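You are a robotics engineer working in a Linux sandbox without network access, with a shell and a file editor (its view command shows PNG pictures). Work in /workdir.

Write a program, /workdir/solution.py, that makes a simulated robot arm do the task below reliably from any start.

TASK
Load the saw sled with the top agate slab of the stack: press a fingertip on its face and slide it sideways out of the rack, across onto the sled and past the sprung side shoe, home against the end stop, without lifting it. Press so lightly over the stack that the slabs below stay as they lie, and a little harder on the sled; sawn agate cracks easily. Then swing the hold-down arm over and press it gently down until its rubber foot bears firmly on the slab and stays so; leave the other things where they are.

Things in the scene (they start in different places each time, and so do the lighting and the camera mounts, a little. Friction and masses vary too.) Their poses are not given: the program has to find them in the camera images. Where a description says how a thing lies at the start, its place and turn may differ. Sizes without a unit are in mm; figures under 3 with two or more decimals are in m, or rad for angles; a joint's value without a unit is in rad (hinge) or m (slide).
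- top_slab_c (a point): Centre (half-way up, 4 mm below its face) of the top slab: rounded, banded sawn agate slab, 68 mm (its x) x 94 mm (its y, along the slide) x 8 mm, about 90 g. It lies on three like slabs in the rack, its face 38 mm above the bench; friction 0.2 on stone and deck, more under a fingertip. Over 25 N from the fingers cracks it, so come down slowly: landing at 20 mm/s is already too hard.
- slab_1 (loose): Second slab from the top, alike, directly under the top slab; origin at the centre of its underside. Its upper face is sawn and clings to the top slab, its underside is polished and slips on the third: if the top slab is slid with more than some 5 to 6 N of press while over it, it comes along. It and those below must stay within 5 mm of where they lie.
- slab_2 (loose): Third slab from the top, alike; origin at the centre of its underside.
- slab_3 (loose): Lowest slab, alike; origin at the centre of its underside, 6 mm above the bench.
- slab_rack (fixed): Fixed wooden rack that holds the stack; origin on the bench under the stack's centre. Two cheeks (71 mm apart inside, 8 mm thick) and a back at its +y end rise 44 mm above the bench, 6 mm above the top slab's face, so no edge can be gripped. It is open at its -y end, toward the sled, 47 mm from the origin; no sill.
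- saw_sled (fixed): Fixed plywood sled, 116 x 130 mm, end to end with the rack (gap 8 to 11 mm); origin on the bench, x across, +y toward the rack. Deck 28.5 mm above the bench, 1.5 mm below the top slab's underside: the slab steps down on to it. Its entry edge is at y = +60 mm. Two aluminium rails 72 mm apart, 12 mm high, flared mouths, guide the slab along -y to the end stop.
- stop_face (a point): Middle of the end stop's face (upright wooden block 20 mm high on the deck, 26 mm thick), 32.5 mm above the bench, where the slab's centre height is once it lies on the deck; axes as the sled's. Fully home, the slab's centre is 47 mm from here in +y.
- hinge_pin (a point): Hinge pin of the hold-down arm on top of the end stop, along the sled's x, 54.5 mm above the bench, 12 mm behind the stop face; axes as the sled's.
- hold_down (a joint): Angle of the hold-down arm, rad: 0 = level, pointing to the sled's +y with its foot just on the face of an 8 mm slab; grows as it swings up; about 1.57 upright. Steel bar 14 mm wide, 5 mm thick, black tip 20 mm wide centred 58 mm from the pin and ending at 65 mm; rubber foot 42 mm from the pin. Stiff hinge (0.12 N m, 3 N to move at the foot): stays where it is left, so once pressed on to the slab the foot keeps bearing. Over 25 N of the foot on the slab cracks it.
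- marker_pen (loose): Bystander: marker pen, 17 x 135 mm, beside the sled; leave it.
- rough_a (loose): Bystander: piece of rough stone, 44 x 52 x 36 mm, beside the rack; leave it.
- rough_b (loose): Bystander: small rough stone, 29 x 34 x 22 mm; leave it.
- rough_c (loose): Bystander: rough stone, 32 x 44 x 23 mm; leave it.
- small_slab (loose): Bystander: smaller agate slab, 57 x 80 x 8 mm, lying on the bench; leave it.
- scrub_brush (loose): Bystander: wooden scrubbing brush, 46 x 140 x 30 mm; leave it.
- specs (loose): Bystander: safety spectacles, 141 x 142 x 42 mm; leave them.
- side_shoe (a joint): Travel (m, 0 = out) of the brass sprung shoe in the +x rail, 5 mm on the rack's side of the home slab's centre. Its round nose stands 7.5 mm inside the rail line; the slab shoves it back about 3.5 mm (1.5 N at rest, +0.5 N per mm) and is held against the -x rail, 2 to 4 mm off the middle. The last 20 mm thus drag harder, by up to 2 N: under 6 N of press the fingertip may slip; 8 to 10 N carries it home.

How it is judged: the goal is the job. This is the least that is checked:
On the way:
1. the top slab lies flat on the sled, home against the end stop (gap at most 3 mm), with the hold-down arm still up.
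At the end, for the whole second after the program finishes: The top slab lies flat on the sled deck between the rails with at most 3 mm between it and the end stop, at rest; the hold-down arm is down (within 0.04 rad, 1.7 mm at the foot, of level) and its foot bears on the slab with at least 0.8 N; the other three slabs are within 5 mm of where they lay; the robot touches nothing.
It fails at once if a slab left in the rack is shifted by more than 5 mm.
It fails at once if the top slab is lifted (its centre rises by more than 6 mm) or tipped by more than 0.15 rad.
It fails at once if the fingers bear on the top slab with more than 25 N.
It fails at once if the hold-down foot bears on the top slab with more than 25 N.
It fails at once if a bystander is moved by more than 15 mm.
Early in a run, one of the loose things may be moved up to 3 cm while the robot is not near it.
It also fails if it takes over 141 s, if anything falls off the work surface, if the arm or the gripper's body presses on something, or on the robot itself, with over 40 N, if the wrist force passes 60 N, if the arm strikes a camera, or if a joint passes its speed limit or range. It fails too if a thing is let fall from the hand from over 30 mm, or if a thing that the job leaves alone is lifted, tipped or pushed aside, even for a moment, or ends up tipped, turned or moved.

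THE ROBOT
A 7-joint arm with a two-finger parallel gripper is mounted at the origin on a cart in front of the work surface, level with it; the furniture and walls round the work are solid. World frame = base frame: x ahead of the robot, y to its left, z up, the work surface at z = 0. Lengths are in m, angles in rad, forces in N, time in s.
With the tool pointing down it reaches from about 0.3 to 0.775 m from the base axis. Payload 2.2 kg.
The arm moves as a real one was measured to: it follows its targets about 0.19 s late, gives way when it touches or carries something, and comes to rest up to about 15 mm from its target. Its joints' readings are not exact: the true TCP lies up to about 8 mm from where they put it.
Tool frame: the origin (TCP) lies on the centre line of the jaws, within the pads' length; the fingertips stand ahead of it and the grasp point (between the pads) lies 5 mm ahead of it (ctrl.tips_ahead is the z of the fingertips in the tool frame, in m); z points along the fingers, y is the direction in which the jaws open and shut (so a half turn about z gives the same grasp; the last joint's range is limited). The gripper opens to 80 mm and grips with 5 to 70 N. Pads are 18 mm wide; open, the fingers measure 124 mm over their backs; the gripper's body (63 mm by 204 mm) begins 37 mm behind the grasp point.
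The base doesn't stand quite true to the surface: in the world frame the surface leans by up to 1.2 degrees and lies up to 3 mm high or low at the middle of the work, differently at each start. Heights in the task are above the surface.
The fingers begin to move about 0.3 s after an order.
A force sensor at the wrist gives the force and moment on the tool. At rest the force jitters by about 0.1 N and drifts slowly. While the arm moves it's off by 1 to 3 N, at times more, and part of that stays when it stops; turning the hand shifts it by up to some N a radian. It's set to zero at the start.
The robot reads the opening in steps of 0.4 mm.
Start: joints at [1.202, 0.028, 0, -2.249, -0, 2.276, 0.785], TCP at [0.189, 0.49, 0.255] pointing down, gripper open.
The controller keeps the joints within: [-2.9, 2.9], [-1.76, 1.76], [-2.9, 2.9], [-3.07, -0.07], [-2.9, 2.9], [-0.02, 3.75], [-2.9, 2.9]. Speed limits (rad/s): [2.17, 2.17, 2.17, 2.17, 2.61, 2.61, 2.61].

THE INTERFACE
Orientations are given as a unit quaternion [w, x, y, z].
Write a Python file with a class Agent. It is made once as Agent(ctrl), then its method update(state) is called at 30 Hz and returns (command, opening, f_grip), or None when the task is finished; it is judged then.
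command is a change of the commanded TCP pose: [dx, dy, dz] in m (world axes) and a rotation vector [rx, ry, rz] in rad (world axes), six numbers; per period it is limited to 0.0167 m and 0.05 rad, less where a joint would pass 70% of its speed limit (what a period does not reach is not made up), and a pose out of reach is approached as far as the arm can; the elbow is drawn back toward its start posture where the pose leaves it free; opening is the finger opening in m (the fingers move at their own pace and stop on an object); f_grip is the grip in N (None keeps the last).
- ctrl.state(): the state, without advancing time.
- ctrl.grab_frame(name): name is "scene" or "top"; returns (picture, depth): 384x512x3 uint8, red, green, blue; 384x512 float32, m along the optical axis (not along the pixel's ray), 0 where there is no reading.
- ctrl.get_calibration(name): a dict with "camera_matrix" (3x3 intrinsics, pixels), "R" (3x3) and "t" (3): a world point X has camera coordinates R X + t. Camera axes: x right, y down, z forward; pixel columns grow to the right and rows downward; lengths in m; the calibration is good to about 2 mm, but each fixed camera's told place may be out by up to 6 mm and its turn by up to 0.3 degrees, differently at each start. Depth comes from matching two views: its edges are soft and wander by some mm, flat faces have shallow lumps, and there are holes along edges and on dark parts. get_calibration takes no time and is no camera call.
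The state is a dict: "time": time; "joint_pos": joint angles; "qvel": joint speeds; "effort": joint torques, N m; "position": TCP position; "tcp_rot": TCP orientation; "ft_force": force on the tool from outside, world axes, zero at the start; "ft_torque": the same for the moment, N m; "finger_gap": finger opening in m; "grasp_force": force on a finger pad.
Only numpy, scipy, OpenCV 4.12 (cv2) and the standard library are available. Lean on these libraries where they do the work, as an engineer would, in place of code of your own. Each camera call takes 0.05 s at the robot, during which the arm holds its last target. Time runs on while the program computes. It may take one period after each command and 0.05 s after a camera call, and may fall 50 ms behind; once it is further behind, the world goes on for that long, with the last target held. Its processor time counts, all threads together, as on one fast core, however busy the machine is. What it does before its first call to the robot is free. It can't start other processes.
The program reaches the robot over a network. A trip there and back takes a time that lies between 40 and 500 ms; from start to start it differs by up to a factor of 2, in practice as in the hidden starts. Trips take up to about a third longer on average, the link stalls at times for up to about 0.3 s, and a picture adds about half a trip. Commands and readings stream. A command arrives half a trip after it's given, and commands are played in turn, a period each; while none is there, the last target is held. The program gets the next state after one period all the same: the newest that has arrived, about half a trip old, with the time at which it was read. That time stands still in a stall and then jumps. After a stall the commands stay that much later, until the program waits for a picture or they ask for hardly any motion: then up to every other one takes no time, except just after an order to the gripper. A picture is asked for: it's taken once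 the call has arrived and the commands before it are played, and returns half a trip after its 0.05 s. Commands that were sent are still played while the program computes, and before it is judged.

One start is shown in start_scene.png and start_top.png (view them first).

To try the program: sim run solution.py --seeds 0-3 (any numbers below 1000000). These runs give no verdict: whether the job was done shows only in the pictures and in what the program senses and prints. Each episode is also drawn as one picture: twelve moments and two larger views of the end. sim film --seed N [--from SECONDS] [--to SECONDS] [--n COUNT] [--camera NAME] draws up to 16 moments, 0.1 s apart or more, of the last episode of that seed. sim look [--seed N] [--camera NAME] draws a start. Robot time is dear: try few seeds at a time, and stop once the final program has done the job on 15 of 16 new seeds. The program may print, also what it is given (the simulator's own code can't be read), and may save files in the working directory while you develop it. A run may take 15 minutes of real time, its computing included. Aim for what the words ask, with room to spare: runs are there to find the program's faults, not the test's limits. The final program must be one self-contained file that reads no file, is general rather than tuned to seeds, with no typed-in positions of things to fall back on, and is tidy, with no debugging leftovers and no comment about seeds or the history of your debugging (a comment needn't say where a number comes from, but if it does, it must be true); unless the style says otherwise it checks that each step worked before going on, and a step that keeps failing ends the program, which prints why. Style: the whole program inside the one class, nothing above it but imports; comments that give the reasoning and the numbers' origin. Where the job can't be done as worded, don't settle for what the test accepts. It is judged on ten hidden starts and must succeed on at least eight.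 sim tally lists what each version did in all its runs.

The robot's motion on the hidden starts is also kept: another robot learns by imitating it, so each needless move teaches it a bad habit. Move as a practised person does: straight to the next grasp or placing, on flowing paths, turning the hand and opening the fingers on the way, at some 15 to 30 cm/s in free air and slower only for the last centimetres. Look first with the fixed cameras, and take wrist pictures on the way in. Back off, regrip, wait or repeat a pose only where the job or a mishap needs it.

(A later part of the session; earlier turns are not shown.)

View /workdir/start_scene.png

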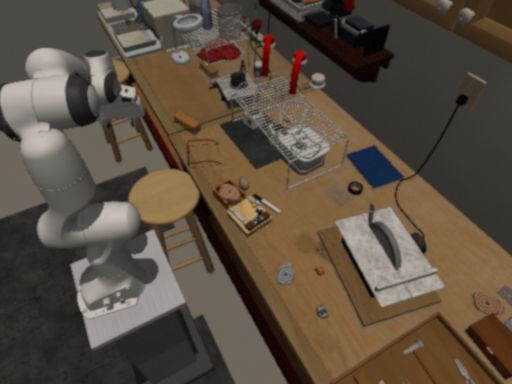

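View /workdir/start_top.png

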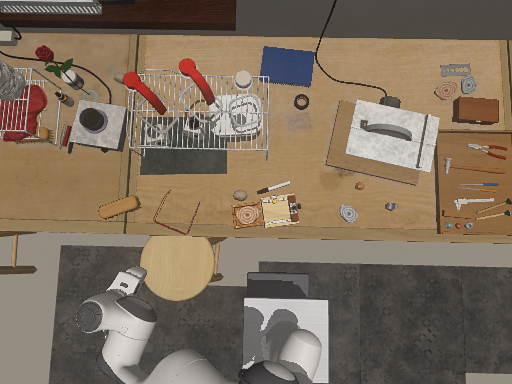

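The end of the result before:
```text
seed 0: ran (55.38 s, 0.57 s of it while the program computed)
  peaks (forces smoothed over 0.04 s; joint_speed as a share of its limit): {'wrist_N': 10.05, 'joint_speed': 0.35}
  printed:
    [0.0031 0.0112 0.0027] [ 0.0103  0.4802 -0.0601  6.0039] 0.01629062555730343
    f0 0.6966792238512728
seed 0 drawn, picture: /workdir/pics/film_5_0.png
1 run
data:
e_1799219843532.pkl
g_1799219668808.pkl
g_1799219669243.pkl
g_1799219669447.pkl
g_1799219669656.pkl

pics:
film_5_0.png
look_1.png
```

```bash
cd /workdir; cat > plot.py <<'E'
import numpy as np,pickle,glob,cv2,sys
def panel(t,ys,names,tags,W=1800,H=230,lim=None):
    im=np.full((H,W,3),255,np.uint8);ys=np.array(ys);lo,hi=lim or (ys.min(),ys.max());hi+=1e-6
    X=lambda v:(60+(v-t[0])/(t[-1]-t[0])*(W-70)).astype(int);Y=lambda v:(H-15-(v-lo)/(hi-lo)*(H-30)).astype(int)
    st=10**np.floor(np.log10((hi-lo)/4));st*=[k for k in(1,2,5,10) if (hi-lo)/(st*k)<11][0]
    for v in np.arange(np.ceil(lo/st)*st,hi,st):
        y=int(Y(v));cv2.line(im,(60,y),(W,y),(220,)*3);cv2.putText(im,'%.4g'%round(v,6),(2,y+4),0,.4,(0,0,0))
    for v in np.arange(np.ceil(t[0]),t[-1],1.):
        x=int(X(v));cv2.line(im,(x,0),(x,H),(235,)*3);cv2.putText(im,'%d'%v,(x,H-2),0,.35,(0,0,0))
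    for i in range(1,len(t)):
        if tags[i]!=tags[i-1]:x=int(X(t[i]));cv2.line(im,(x,0),(x,H),(150,)*3);cv2.putText(im,tags[i],(x,28),0,.4,(90,90,90))
    for k,(y,n,c) in enumerate(zip(ys,names,[(0,0,255),(0,150,0),(255,0,0),(0,0,0),(200,0,200),(0,150,200),(150,150,0)])):
        cv2.polylines(im,[np.c_[X(t),Y(np.clip(y,lo,hi))]],False,c,1,cv2.LINE_AA);cv2.putText(im,n,(70+90*k,12),0,.45,c)
    return im
def load(i):
    d=pickle.load(open(sorted(glob.glob('data/e_*.pkl'))[i],'rb'));L=d['log'];a=d['pose'][2]
    R=np.array([[np.cos(a),-np.sin(a),0],[np.sin(a),np.cos(a),0],[0,0,1]]);o=np.r_[d['pose'][:2],.0136]
    g=lambda k:np.array([l[2][k] for l in L])
    d.update(t=g('time'),tag=np.array([l[0] for l in L]),c=(np.array([l[1] for l in L])-o)@R*1e3,p=(g('position')-o)@R*1e3,F=g('ft_force')@R,M=g('ft_torque')@R,g=g,R=R)
    return d
if __name__=='__main__':
    d=load(int(sys.argv[1]));t=d['t'];k=(t>float(sys.argv[2]))&(t<float(sys.argv[3]));t=t[k];c,p,F,M,tag=[d[n][k] for n in('c','p','F','M','tag')]
    cv2.imwrite('v.png',np.vstack([panel(t,[c[:,1],p[:,1]],['cy','py'],tag),panel(t,[c[:,2],p[:,2]],['cz','pz'],tag),panel(t,np.r_[(c-p).T,[p[:,0]]],['ex','ey','ez','px'],tag),panel(t,F.T,['Fx','Fy','Fz'],tag,H=330),panel(t,M.T,['Mx','My','Mz'],tag)]))
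E
python plot.py -1 5 99
```

View /workdir/v.png

View /workdir/pics/film_5_0.png

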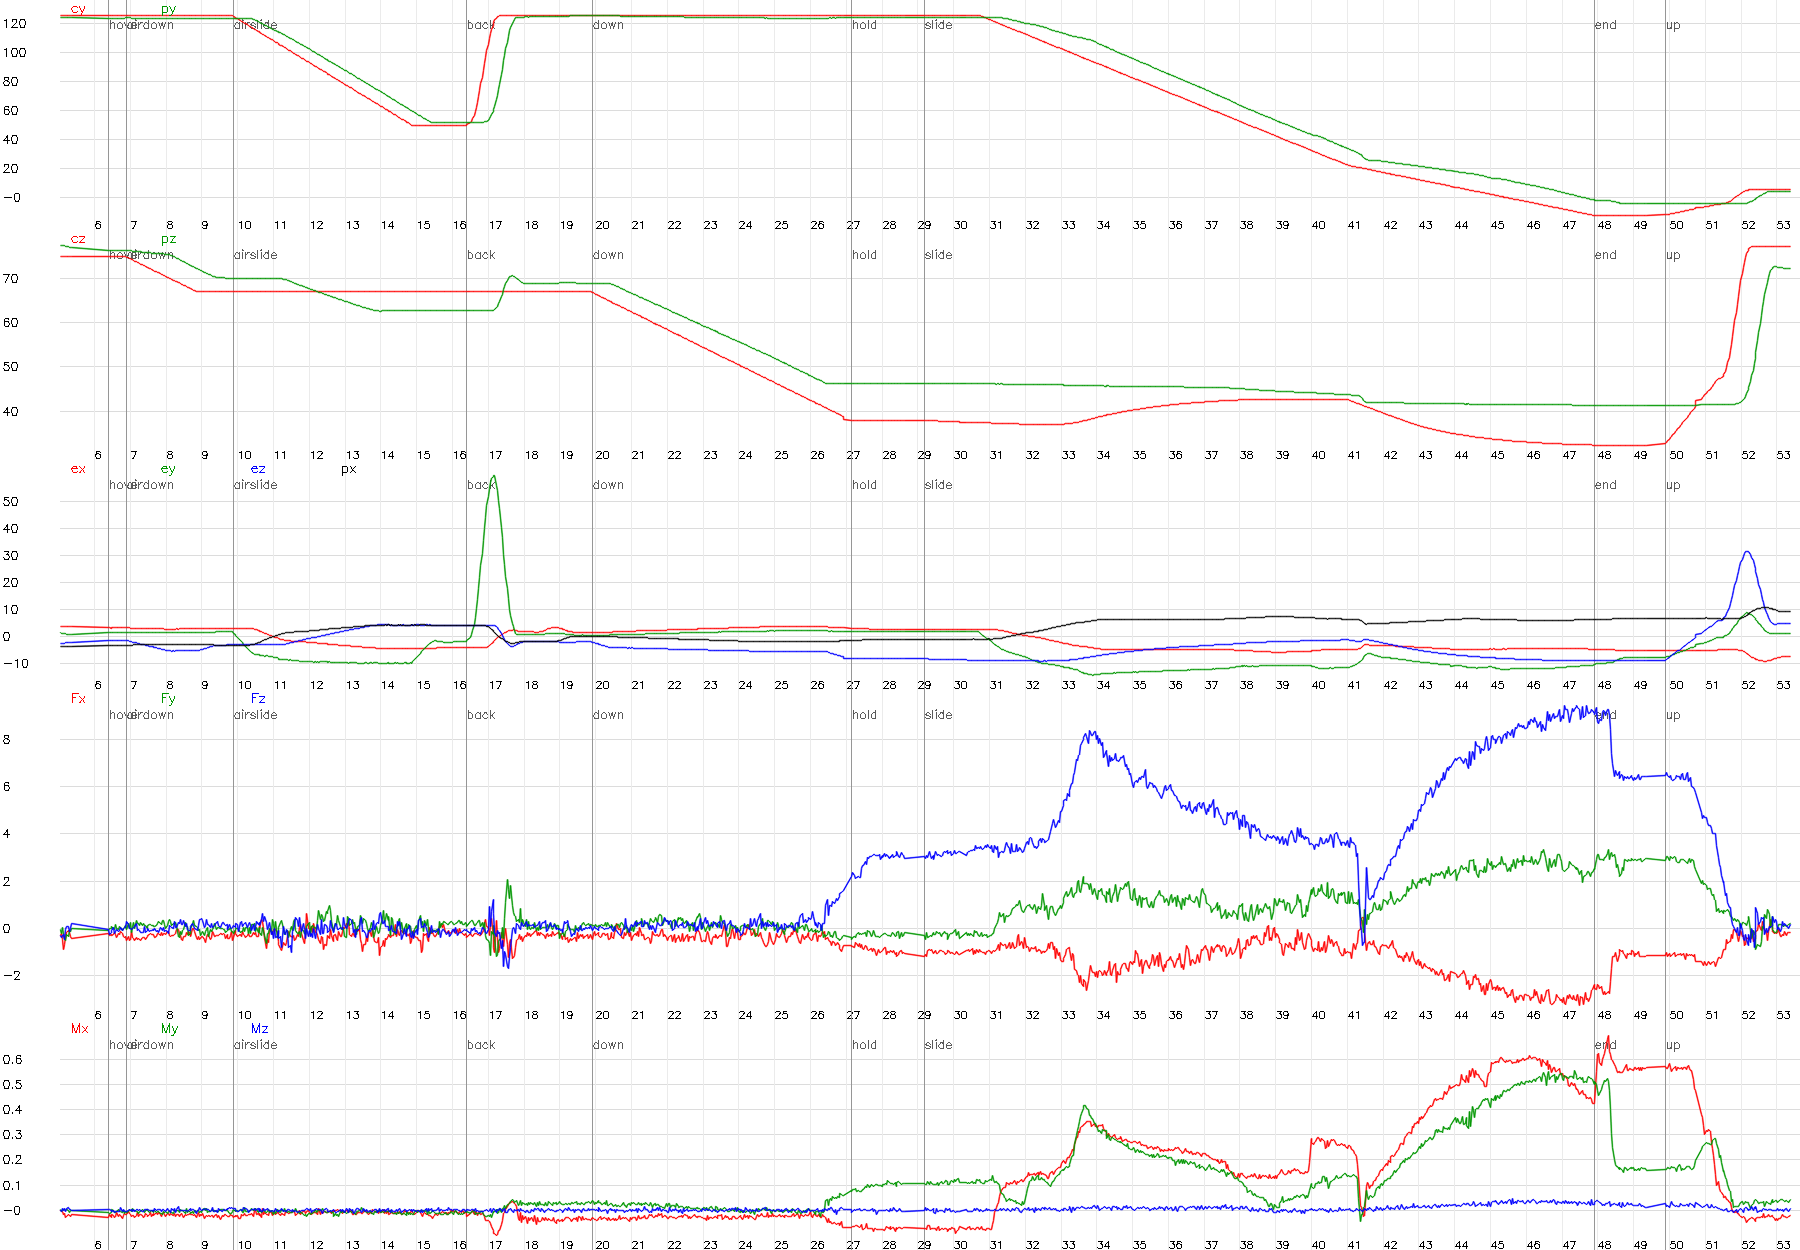

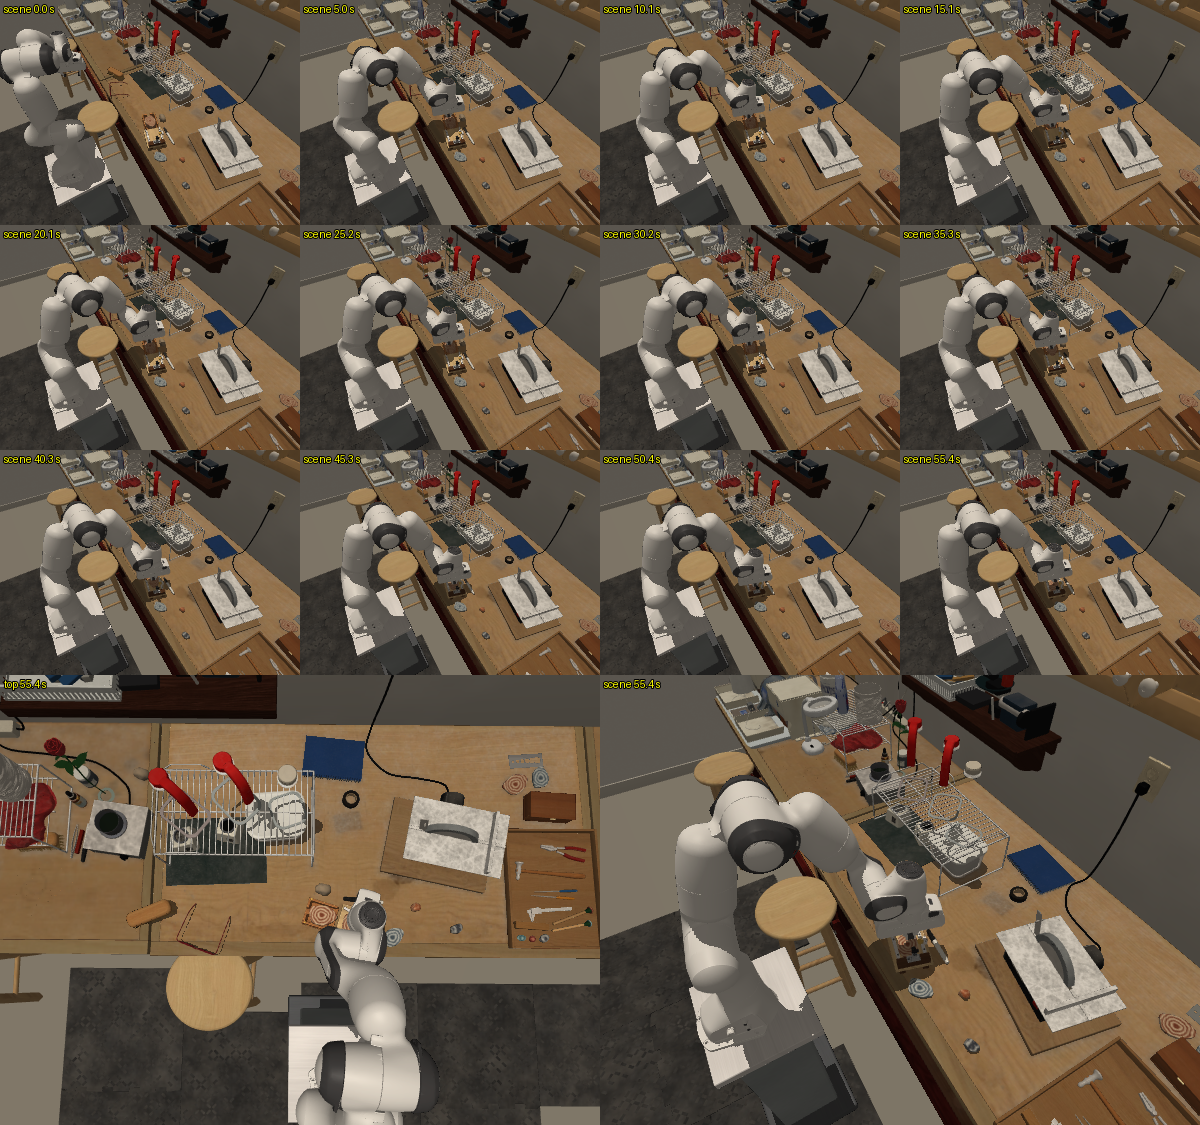

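```bash
cd /workdir; cat > kin.py <<'E'
import numpy as np
from scipy.spatial.transform import Rotation as Rot
DH=[(0,.333,0),(0,0,-1),(0,.316,1),(.0825,0,1),(-.0825,.384,-1),(0,0,1),(.088,0,1)]
def fk(q,L=.107+.0984):
    T=np.eye(4);ax=[];o=[]
    for (a,d,s),t in zip(DH,q):
        ca,sa=1-abs(s),s;c,n=np.cos(t),np.sin(t)
        T=T@np.array([[c,-n,0,a],[n*ca,c*ca,-sa,-d*sa],[n*sa,c*sa,ca,d*ca],[0,0,0,1]]);ax.append(T[:3,2]);o.append(T[:3,3])
    p=T[:3,3]+T[:3,2]*L;ax=np.array(ax)
    return p,T[:3,:3]@Rot.from_euler('z',-np.pi/4).as_matrix(),np.r_[np.cross(ax,p-np.array(o)).T,ax.T]
E
cat > j.py <<'E'
from plot import *;from kin import *
np.set_printoptions(precision=4,suppress=True,linewidth=150)
d=load(-1);q=d['g']('joint_pos');P=d['g']('position');Q=Rot.from_quat(np.roll(d['g']('tcp_rot'),-1,1));t=d['t'];tag=d['tag'];E=d['g']('effort')
for i in(0,300,900):p,R,J=fk(q[i]);print(p-P[i],(Rot.from_matrix(R)*Q[i].inv()).as_rotvec(),q[i])
print(J)
Rc=Rot.from_euler('z',d['pose'][2]+np.pi/2)*Rot.from_euler('x',np.pi);re=(Q*Rc.inv()).as_rotvec()@d['R']
k=t>5;i0=np.argmax(t>7)
cv2.imwrite('v.png',np.vstack([panel(t[k],(q[k]-q[i0]).T*1e3,list('1234567'),tag[k],H=400,lim=(-80,80)),panel(t[k],d['g']('qvel')[k].T*1e3,list('1234567'),tag[k],H=300,lim=(-40,40)),panel(t[k],(E[k]-E[i0]).T,list('1234567'),tag[k],H=350),panel(t[k],re[k].T*1e3,['rx','ry','rz'],tag[k])]))
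ims=[cv2.resize(np.clip(f[0][140:260,190:310,::-1]*1.4,0,255).astype('u1'),None,fx=5,fy=5,interpolation=cv2.INTER_CUBIC) for n,tg,f,s in d['pics'][1:]]
cv2.imwrite('w.png',np.vstack([np.hstack(ims[:3]),np.hstack(ims[3:6])]))
E
python j.py
```

View /workdir/v.png

View /workdir/w.png

```text
[-0.     -0.      0.0002] [-0. -0.  0.] [ 1.2019  0.0266 -0.0008 -2.2482 -0.      2.2765  0.7854]
[0.     0.     0.0002] [0. 0. 0.] [ 0.1128  0.3577 -0.0436 -2.3489  0.0335  2.6952 -0.4421]
[ 0.     -0.      0.0002] [ 0. -0.  0.] [ 0.0997  0.4229 -0.0032 -2.3211  0.0088  2.7432 -0.4005]
[[-0.0496 -0.2719 -0.0564  0.5251  0.0001  0.2047  0.    ]
 [ 0.5151 -0.0272  0.5813  0.0514 -0.0014  0.018   0.    ]
 [ 0.     -0.5175 -0.0008  0.3126 -0.      0.0878  0.    ]
 [ 0.     -0.0995  0.4083  0.0966  0.3855  0.0885 -0.001 ]
 [ 0.      0.995   0.0408 -0.9953  0.0362 -0.9961  0.002 ]
 [ 1.      0.      0.9119  0.0013 -0.922  -0.0021 -1.    ]]
```

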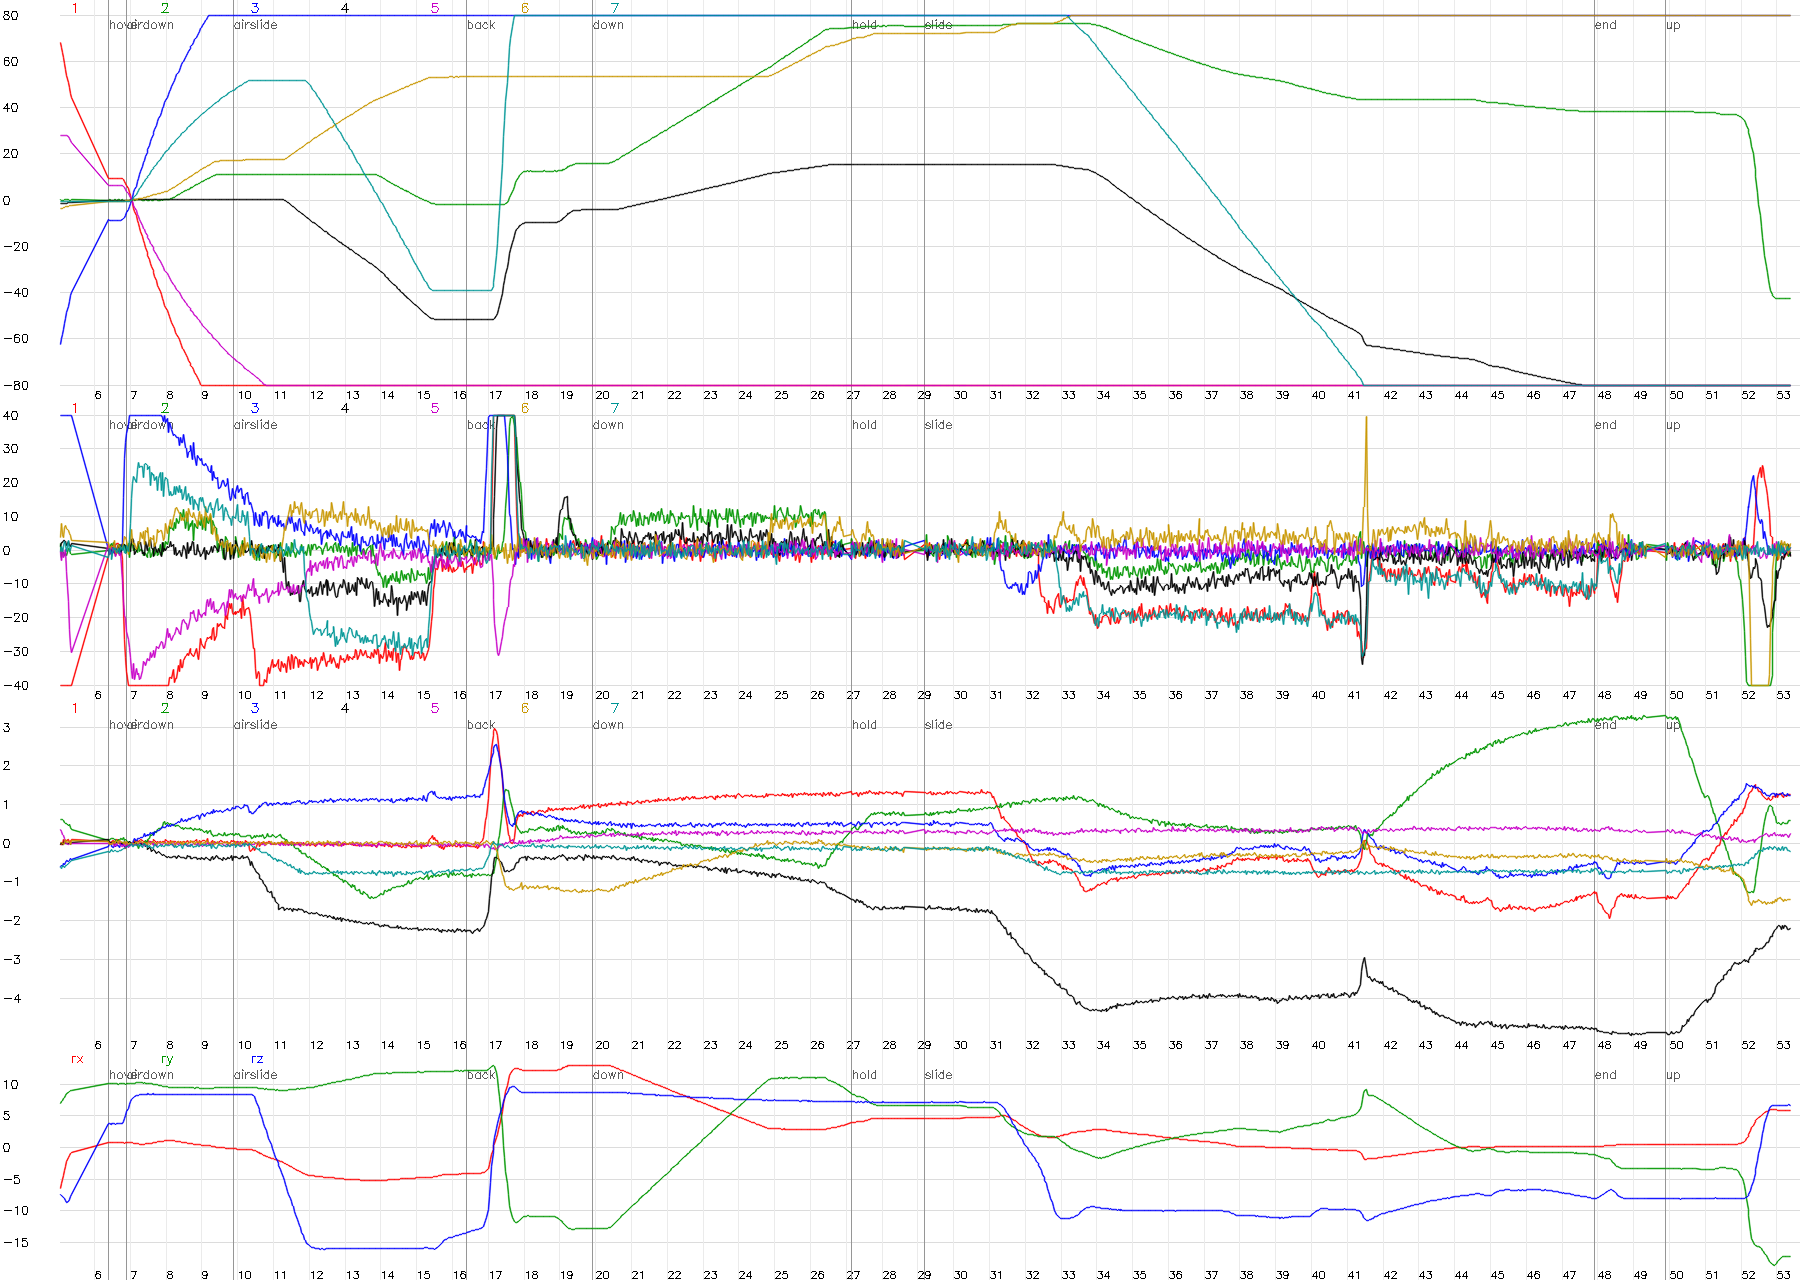

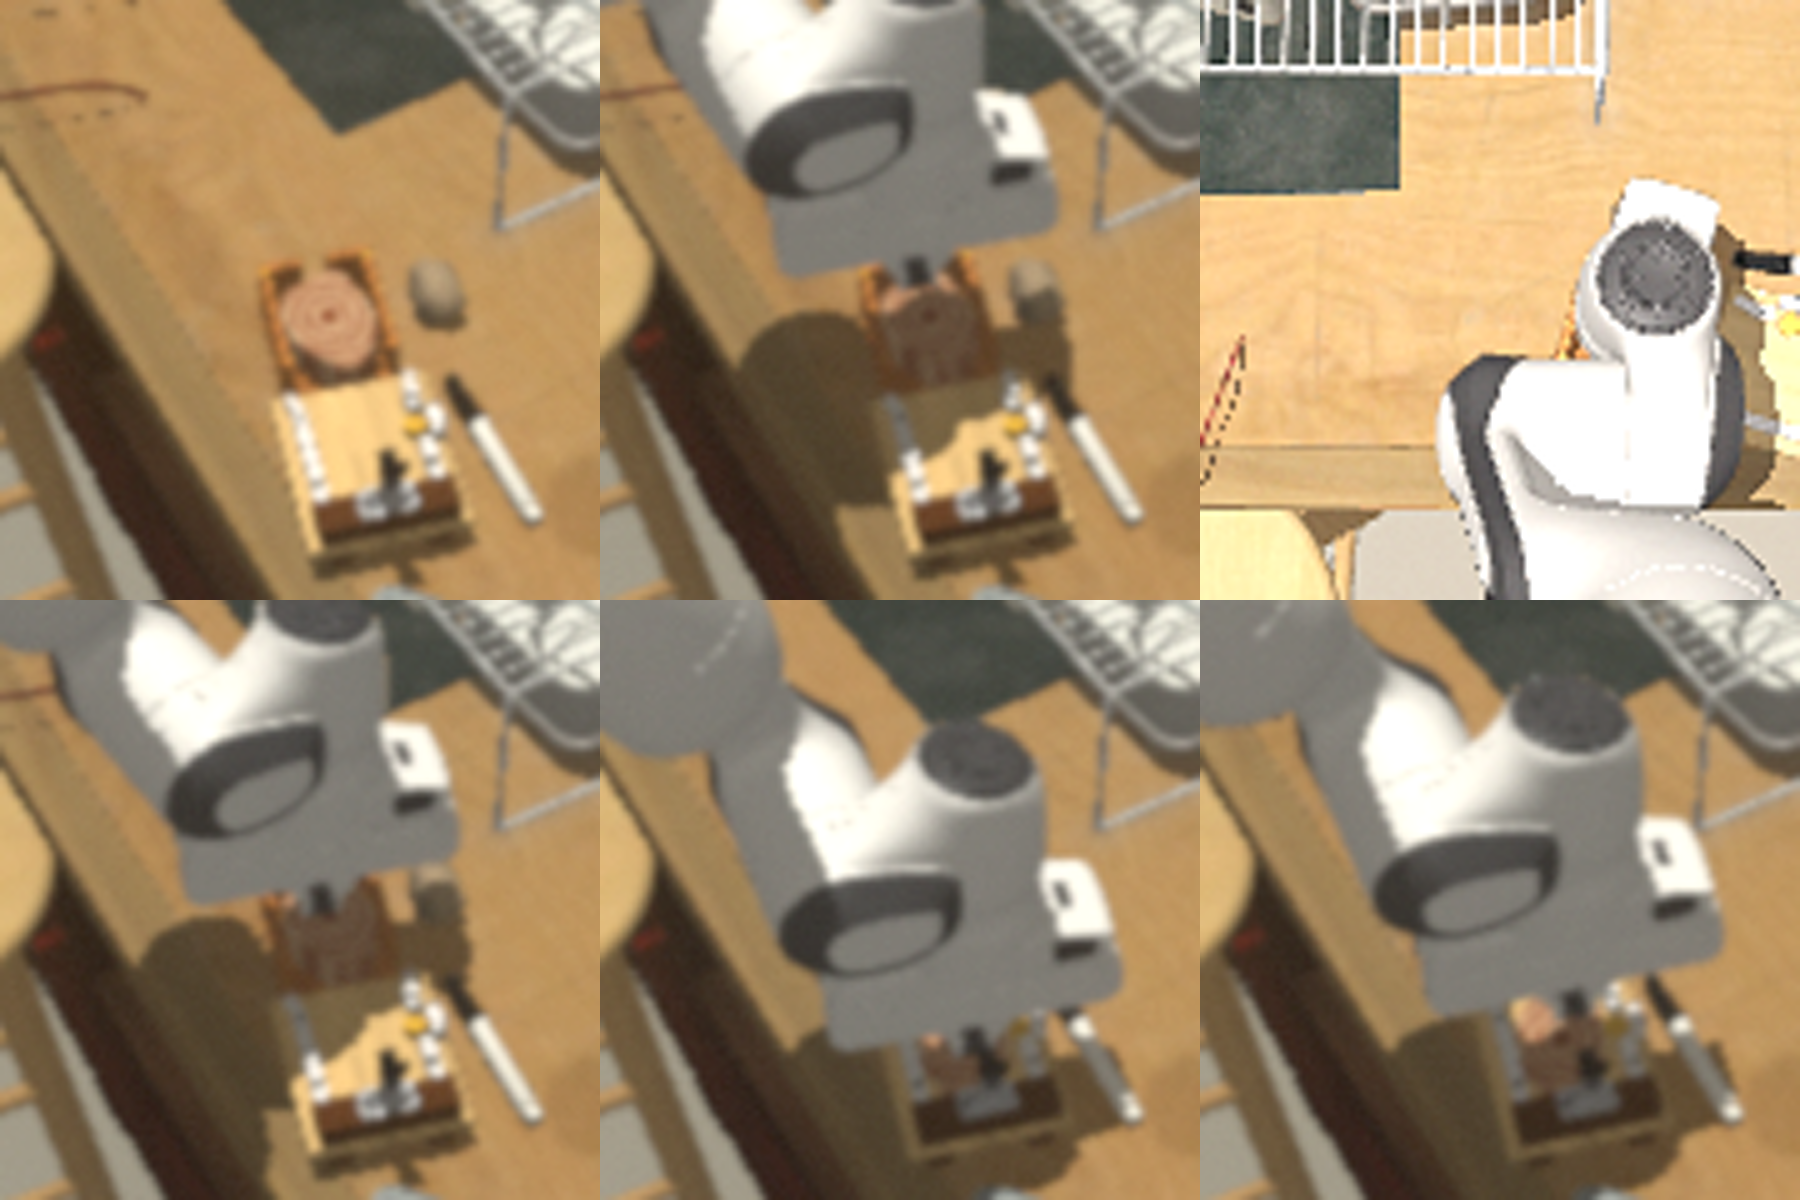

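```bash
cd /workdir; cat > id.py <<'E'
from plot import *;from kin import *
np.set_printoptions(precision=3,suppress=True,linewidth=170)
d=load(-1);q=d['g']('joint_pos');qd=d['g']('qvel');t=d['t'];tag=d['tag'];E=d['g']('effort');C=np.array([l[1] for l in d['log']])
Rc=Rot.from_euler('z',d['pose'][2]+np.pi/2)*Rot.from_euler('x',np.pi)
k=t>7.5;n=len(t);Js=np.array([fk(x)[2] for x in q]);P=d['g']('position');Q=Rot.from_quat(np.roll(d['g']('tcp_rot'),-1,1))
rv=(Rc*Q.inv()).as_rotvec()
a2=q[:,1];a4=a2-q[:,3];a6=a4-q[:,5]
G=np.c_[np.ones(n),np.sin(a2),np.sin(a4),np.cos(a4),a6]
k&=~np.isin(tag,['back','up','airdown'])
for lag in(6,8,9,10,11,12,14):
    e=np.c_[np.roll(C,lag,0)-P,rv];eq=np.array([np.linalg.pinv(J)@x for J,x in zip(Js,e)])
    out=[]
    for j in(1,3,5):
        A=np.c_[eq[:,[1,3,5]],qd[:,j],G];c=np.linalg.lstsq(A[k],E[k,j],rcond=None)[0];out.append((c[:4],round(np.std((A@c-E[:,j])[k]),3)))
    print(lag,*out)
e=np.c_[np.roll(C,10,0)-P,rv];eq=np.array([np.linalg.pinv(J)@x for J,x in zip(Js,e)])
k=t>7;W=np.c_[d['g']('ft_force'),np.zeros((n,3))];tx=np.einsum('nij,ni->nj',Js,W)
cv2.imwrite('v.png',np.vstack([panel(t[k],eq[k][:,[1,3,5]].T*1e3,list('246'),tag[k],H=400,lim=(-25,25)),panel(t[k],eq[k][:,[0,2,4,6]].T*1e3,list('1357'),tag[k],H=300,lim=(-25,25)),panel(t[k],tx[k][:,[1,3,5]].T,list('246'),tag[k],H=300),panel(t[k],qd[k][:,[1,3,5]].T*1e3,list('246'),tag[k],H=300,lim=(-20,20))]))
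E
python id.py
```

View /workdir/v.png

```text
6 (array([ 407.26 , -351.955, -276.869,  -16.649]), np.float64(0.065)) (array([-322.258,  360.623,  258.231,  -10.425]), np.float64(0.057)) (array([-39.053,  41.641,  45.68 ,  -2.299]), np.float64(0.029))
8 (array([ 348.619, -293.79 , -221.458,  -13.851]), np.float64(0.057)) (array([-296.267,  336.77 ,  233.326,  -10.711]), np.float64(0.049)) (array([-44.266,  46.835,  50.7  ,  -2.288]), np.float64(0.029))
9 (array([ 320.375, -265.764, -194.793,  -12.464]), np.float64(0.053)) (array([-280.901,  322.503,  218.457,  -10.799]), np.float64(0.046)) (array([-46.775,  49.335,  53.113,  -2.283]), np.float64(0.029))
10 (array([ 292.728, -238.321, -168.706,  -11.099]), np.float64(0.051)) (array([-263.97 ,  306.69 ,  201.992,  -10.844]), np.float64(0.044)) (array([-49.219,  51.772,  55.465,  -2.278]), np.float64(0.029))
11 (array([ 265.834, -211.616, -143.354,   -9.753]), np.float64(0.049)) (array([-245.527,  289.381,  183.983,  -10.847]), np.float64(0.043)) (array([-51.565,  54.113,  57.72 ,  -2.271]), np.float64(0.029))
12 (array([ 240.122, -186.081, -119.171,   -8.404]), np.float64(0.047)) (array([-225.565,  270.571,  164.428,  -10.809]), np.float64(0.042)) (array([-53.829,  56.374,  59.896,  -2.264]), np.float64(0.029))
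14 (array([ 192.271, -138.548,  -74.339,   -5.723]), np.float64(0.048)) (array([-181.407,  228.75 ,  120.992,  -10.566]), np.float64(0.046)) (array([-58.11 ,  60.651,  64.003,  -2.253]), np.float64(0.029))
```

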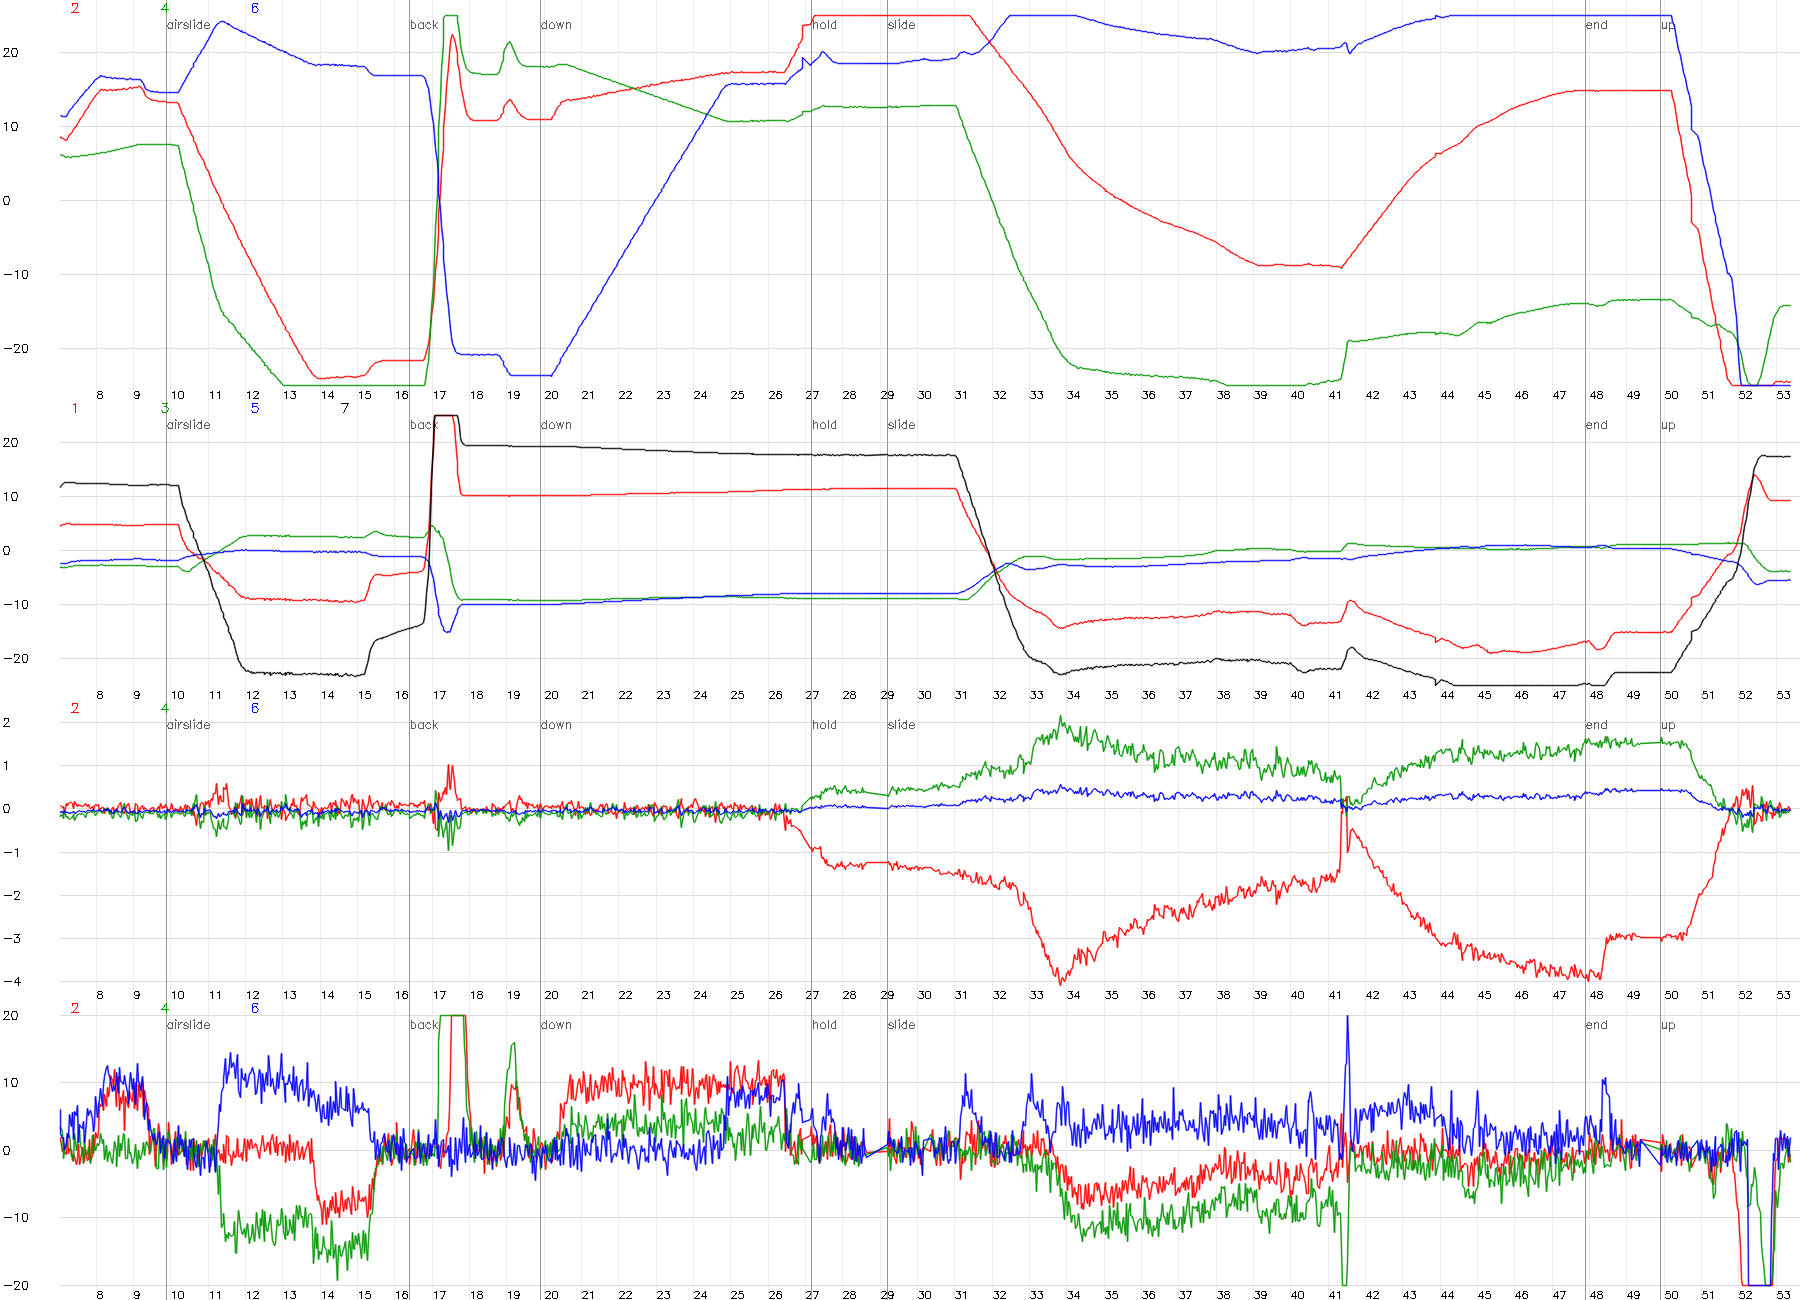

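```bash
cd /workdir; cat > id2.py <<'E'
from plot import *;from kin import *
np.set_printoptions(precision=3,suppress=True,linewidth=170)
d=load(-1);q=d['g']('joint_pos');qd=d['g']('qvel');t=d['t'];tag=d['tag'];E=d['g']('effort');C=np.array([l[1] for l in d['log']])
Rc=Rot.from_euler('z',d['pose'][2]+np.pi/2)*Rot.from_euler('x',np.pi)
n=len(t);Js=np.array([fk(x)[2] for x in q]);P=d['g']('position');Q=Rot.from_quat(np.roll(d['g']('tcp_rot'),-1,1))
rv=(Rc*Q.inv()).as_rotvec()
a2=q[:,1];a4=a2-q[:,3];a6=a4-q[:,5]
G=np.c_[np.ones(n),np.sin(a2),np.sin(a4),np.cos(a4),a6]
k=(t>7.5)&~np.isin(tag,['back','up','airdown'])
for L in(.107,.2056):
  Jf=np.array([fk(x,L)[2] for x in q])
  for lag in(10,12,13,14,15,16):
    e=np.c_[np.roll(C,lag,0)-P,rv];eq=np.array([np.linalg.pinv(J)@x for J,x in zip(Js,e)])
    ef=np.einsum('nij,nj->ni',Jf,eq);vf=np.einsum('nij,nj->ni',Jf,qd)
    T=lambda s,v:np.einsum('nij,ni->nj',Jf[:,s],v[:,s])
    out=[]
    for j in(1,3,5):
        A=np.c_[T(slice(0,3),ef)[:,j],T(slice(3,6),ef)[:,j],eq[:,j],G];c=np.linalg.lstsq(A[k],E[k,j],rcond=None)[0];out.append((c[:3],round(float(np.std((A@c-E[:,j])[k])),3)))
    print(L,lag,*out)
E
python id2.py
```

```text
0.107 10 (array([435.815, 238.325,  27.965]), 0.052) (array([407.231, 154.913,  19.031]), 0.055) (array([346.073,  21.483,  22.725]), 0.029)
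0.107 12 (array([414.85 , 157.961,  29.199]), 0.046) (array([399.479, 118.548,  21.554]), 0.053) (array([345.502,  30.46 ,  22.541]), 0.029)
0.107 13 (array([404.324, 119.68 ,  29.83 ]), 0.044) (array([395.77 ,  98.638,  22.851]), 0.054) (array([345.348,  34.801,  22.457]), 0.029)
0.107 14 (array([393.764,  82.802,  30.471]), 0.044) (array([392.19 ,  77.579,  24.171]), 0.055) (array([345.283,  39.081,  22.378]), 0.029)
0.107 15 (array([383.181,  47.348,  31.122]), 0.046) (array([388.743,  55.372,  25.514]), 0.057) (array([345.192,  43.225,  22.297]), 0.029)
0.107 16 (array([372.578,  13.374,  31.783]), 0.048) (array([385.483,  31.983,  26.874]), 0.06) (array([344.895,  47.27 ,  22.202]), 0.029)
0.2056 10 (array([363.356, 240.895,  41.114]), 0.052) (array([386.377, 144.353,  10.448]), 0.056) (array([92.423, 36.84 , 11.78 ]), 0.03)
0.2056 12 (array([346.071, 160.865,  41.692]), 0.046) (array([379.162, 108.715,  13.126]), 0.054) (array([92.04 , 45.951, 11.606]), 0.03)
0.2056 13 (array([337.396, 122.67 ,  41.995]), 0.045) (array([375.715,  89.146,  14.496]), 0.054) (array([91.881, 50.377, 11.523]), 0.03)
0.2056 14 (array([328.695,  85.826,  42.307]), 0.045) (array([372.392,  68.412,  15.886]), 0.055) (array([91.742, 54.759, 11.443]), 0.03)
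0.2056 15 (array([319.976,  50.355,  42.628]), 0.046) (array([369.195,  46.514,  17.296]), 0.058) (array([91.592, 59.015, 11.361]), 0.03)
0.2056 16 (array([311.241,  16.312,  42.96 ]), 0.049) (array([366.178,  23.417,  18.72 ]), 0.06) (array([91.387, 63.17 , 11.272]), 0.03)
```

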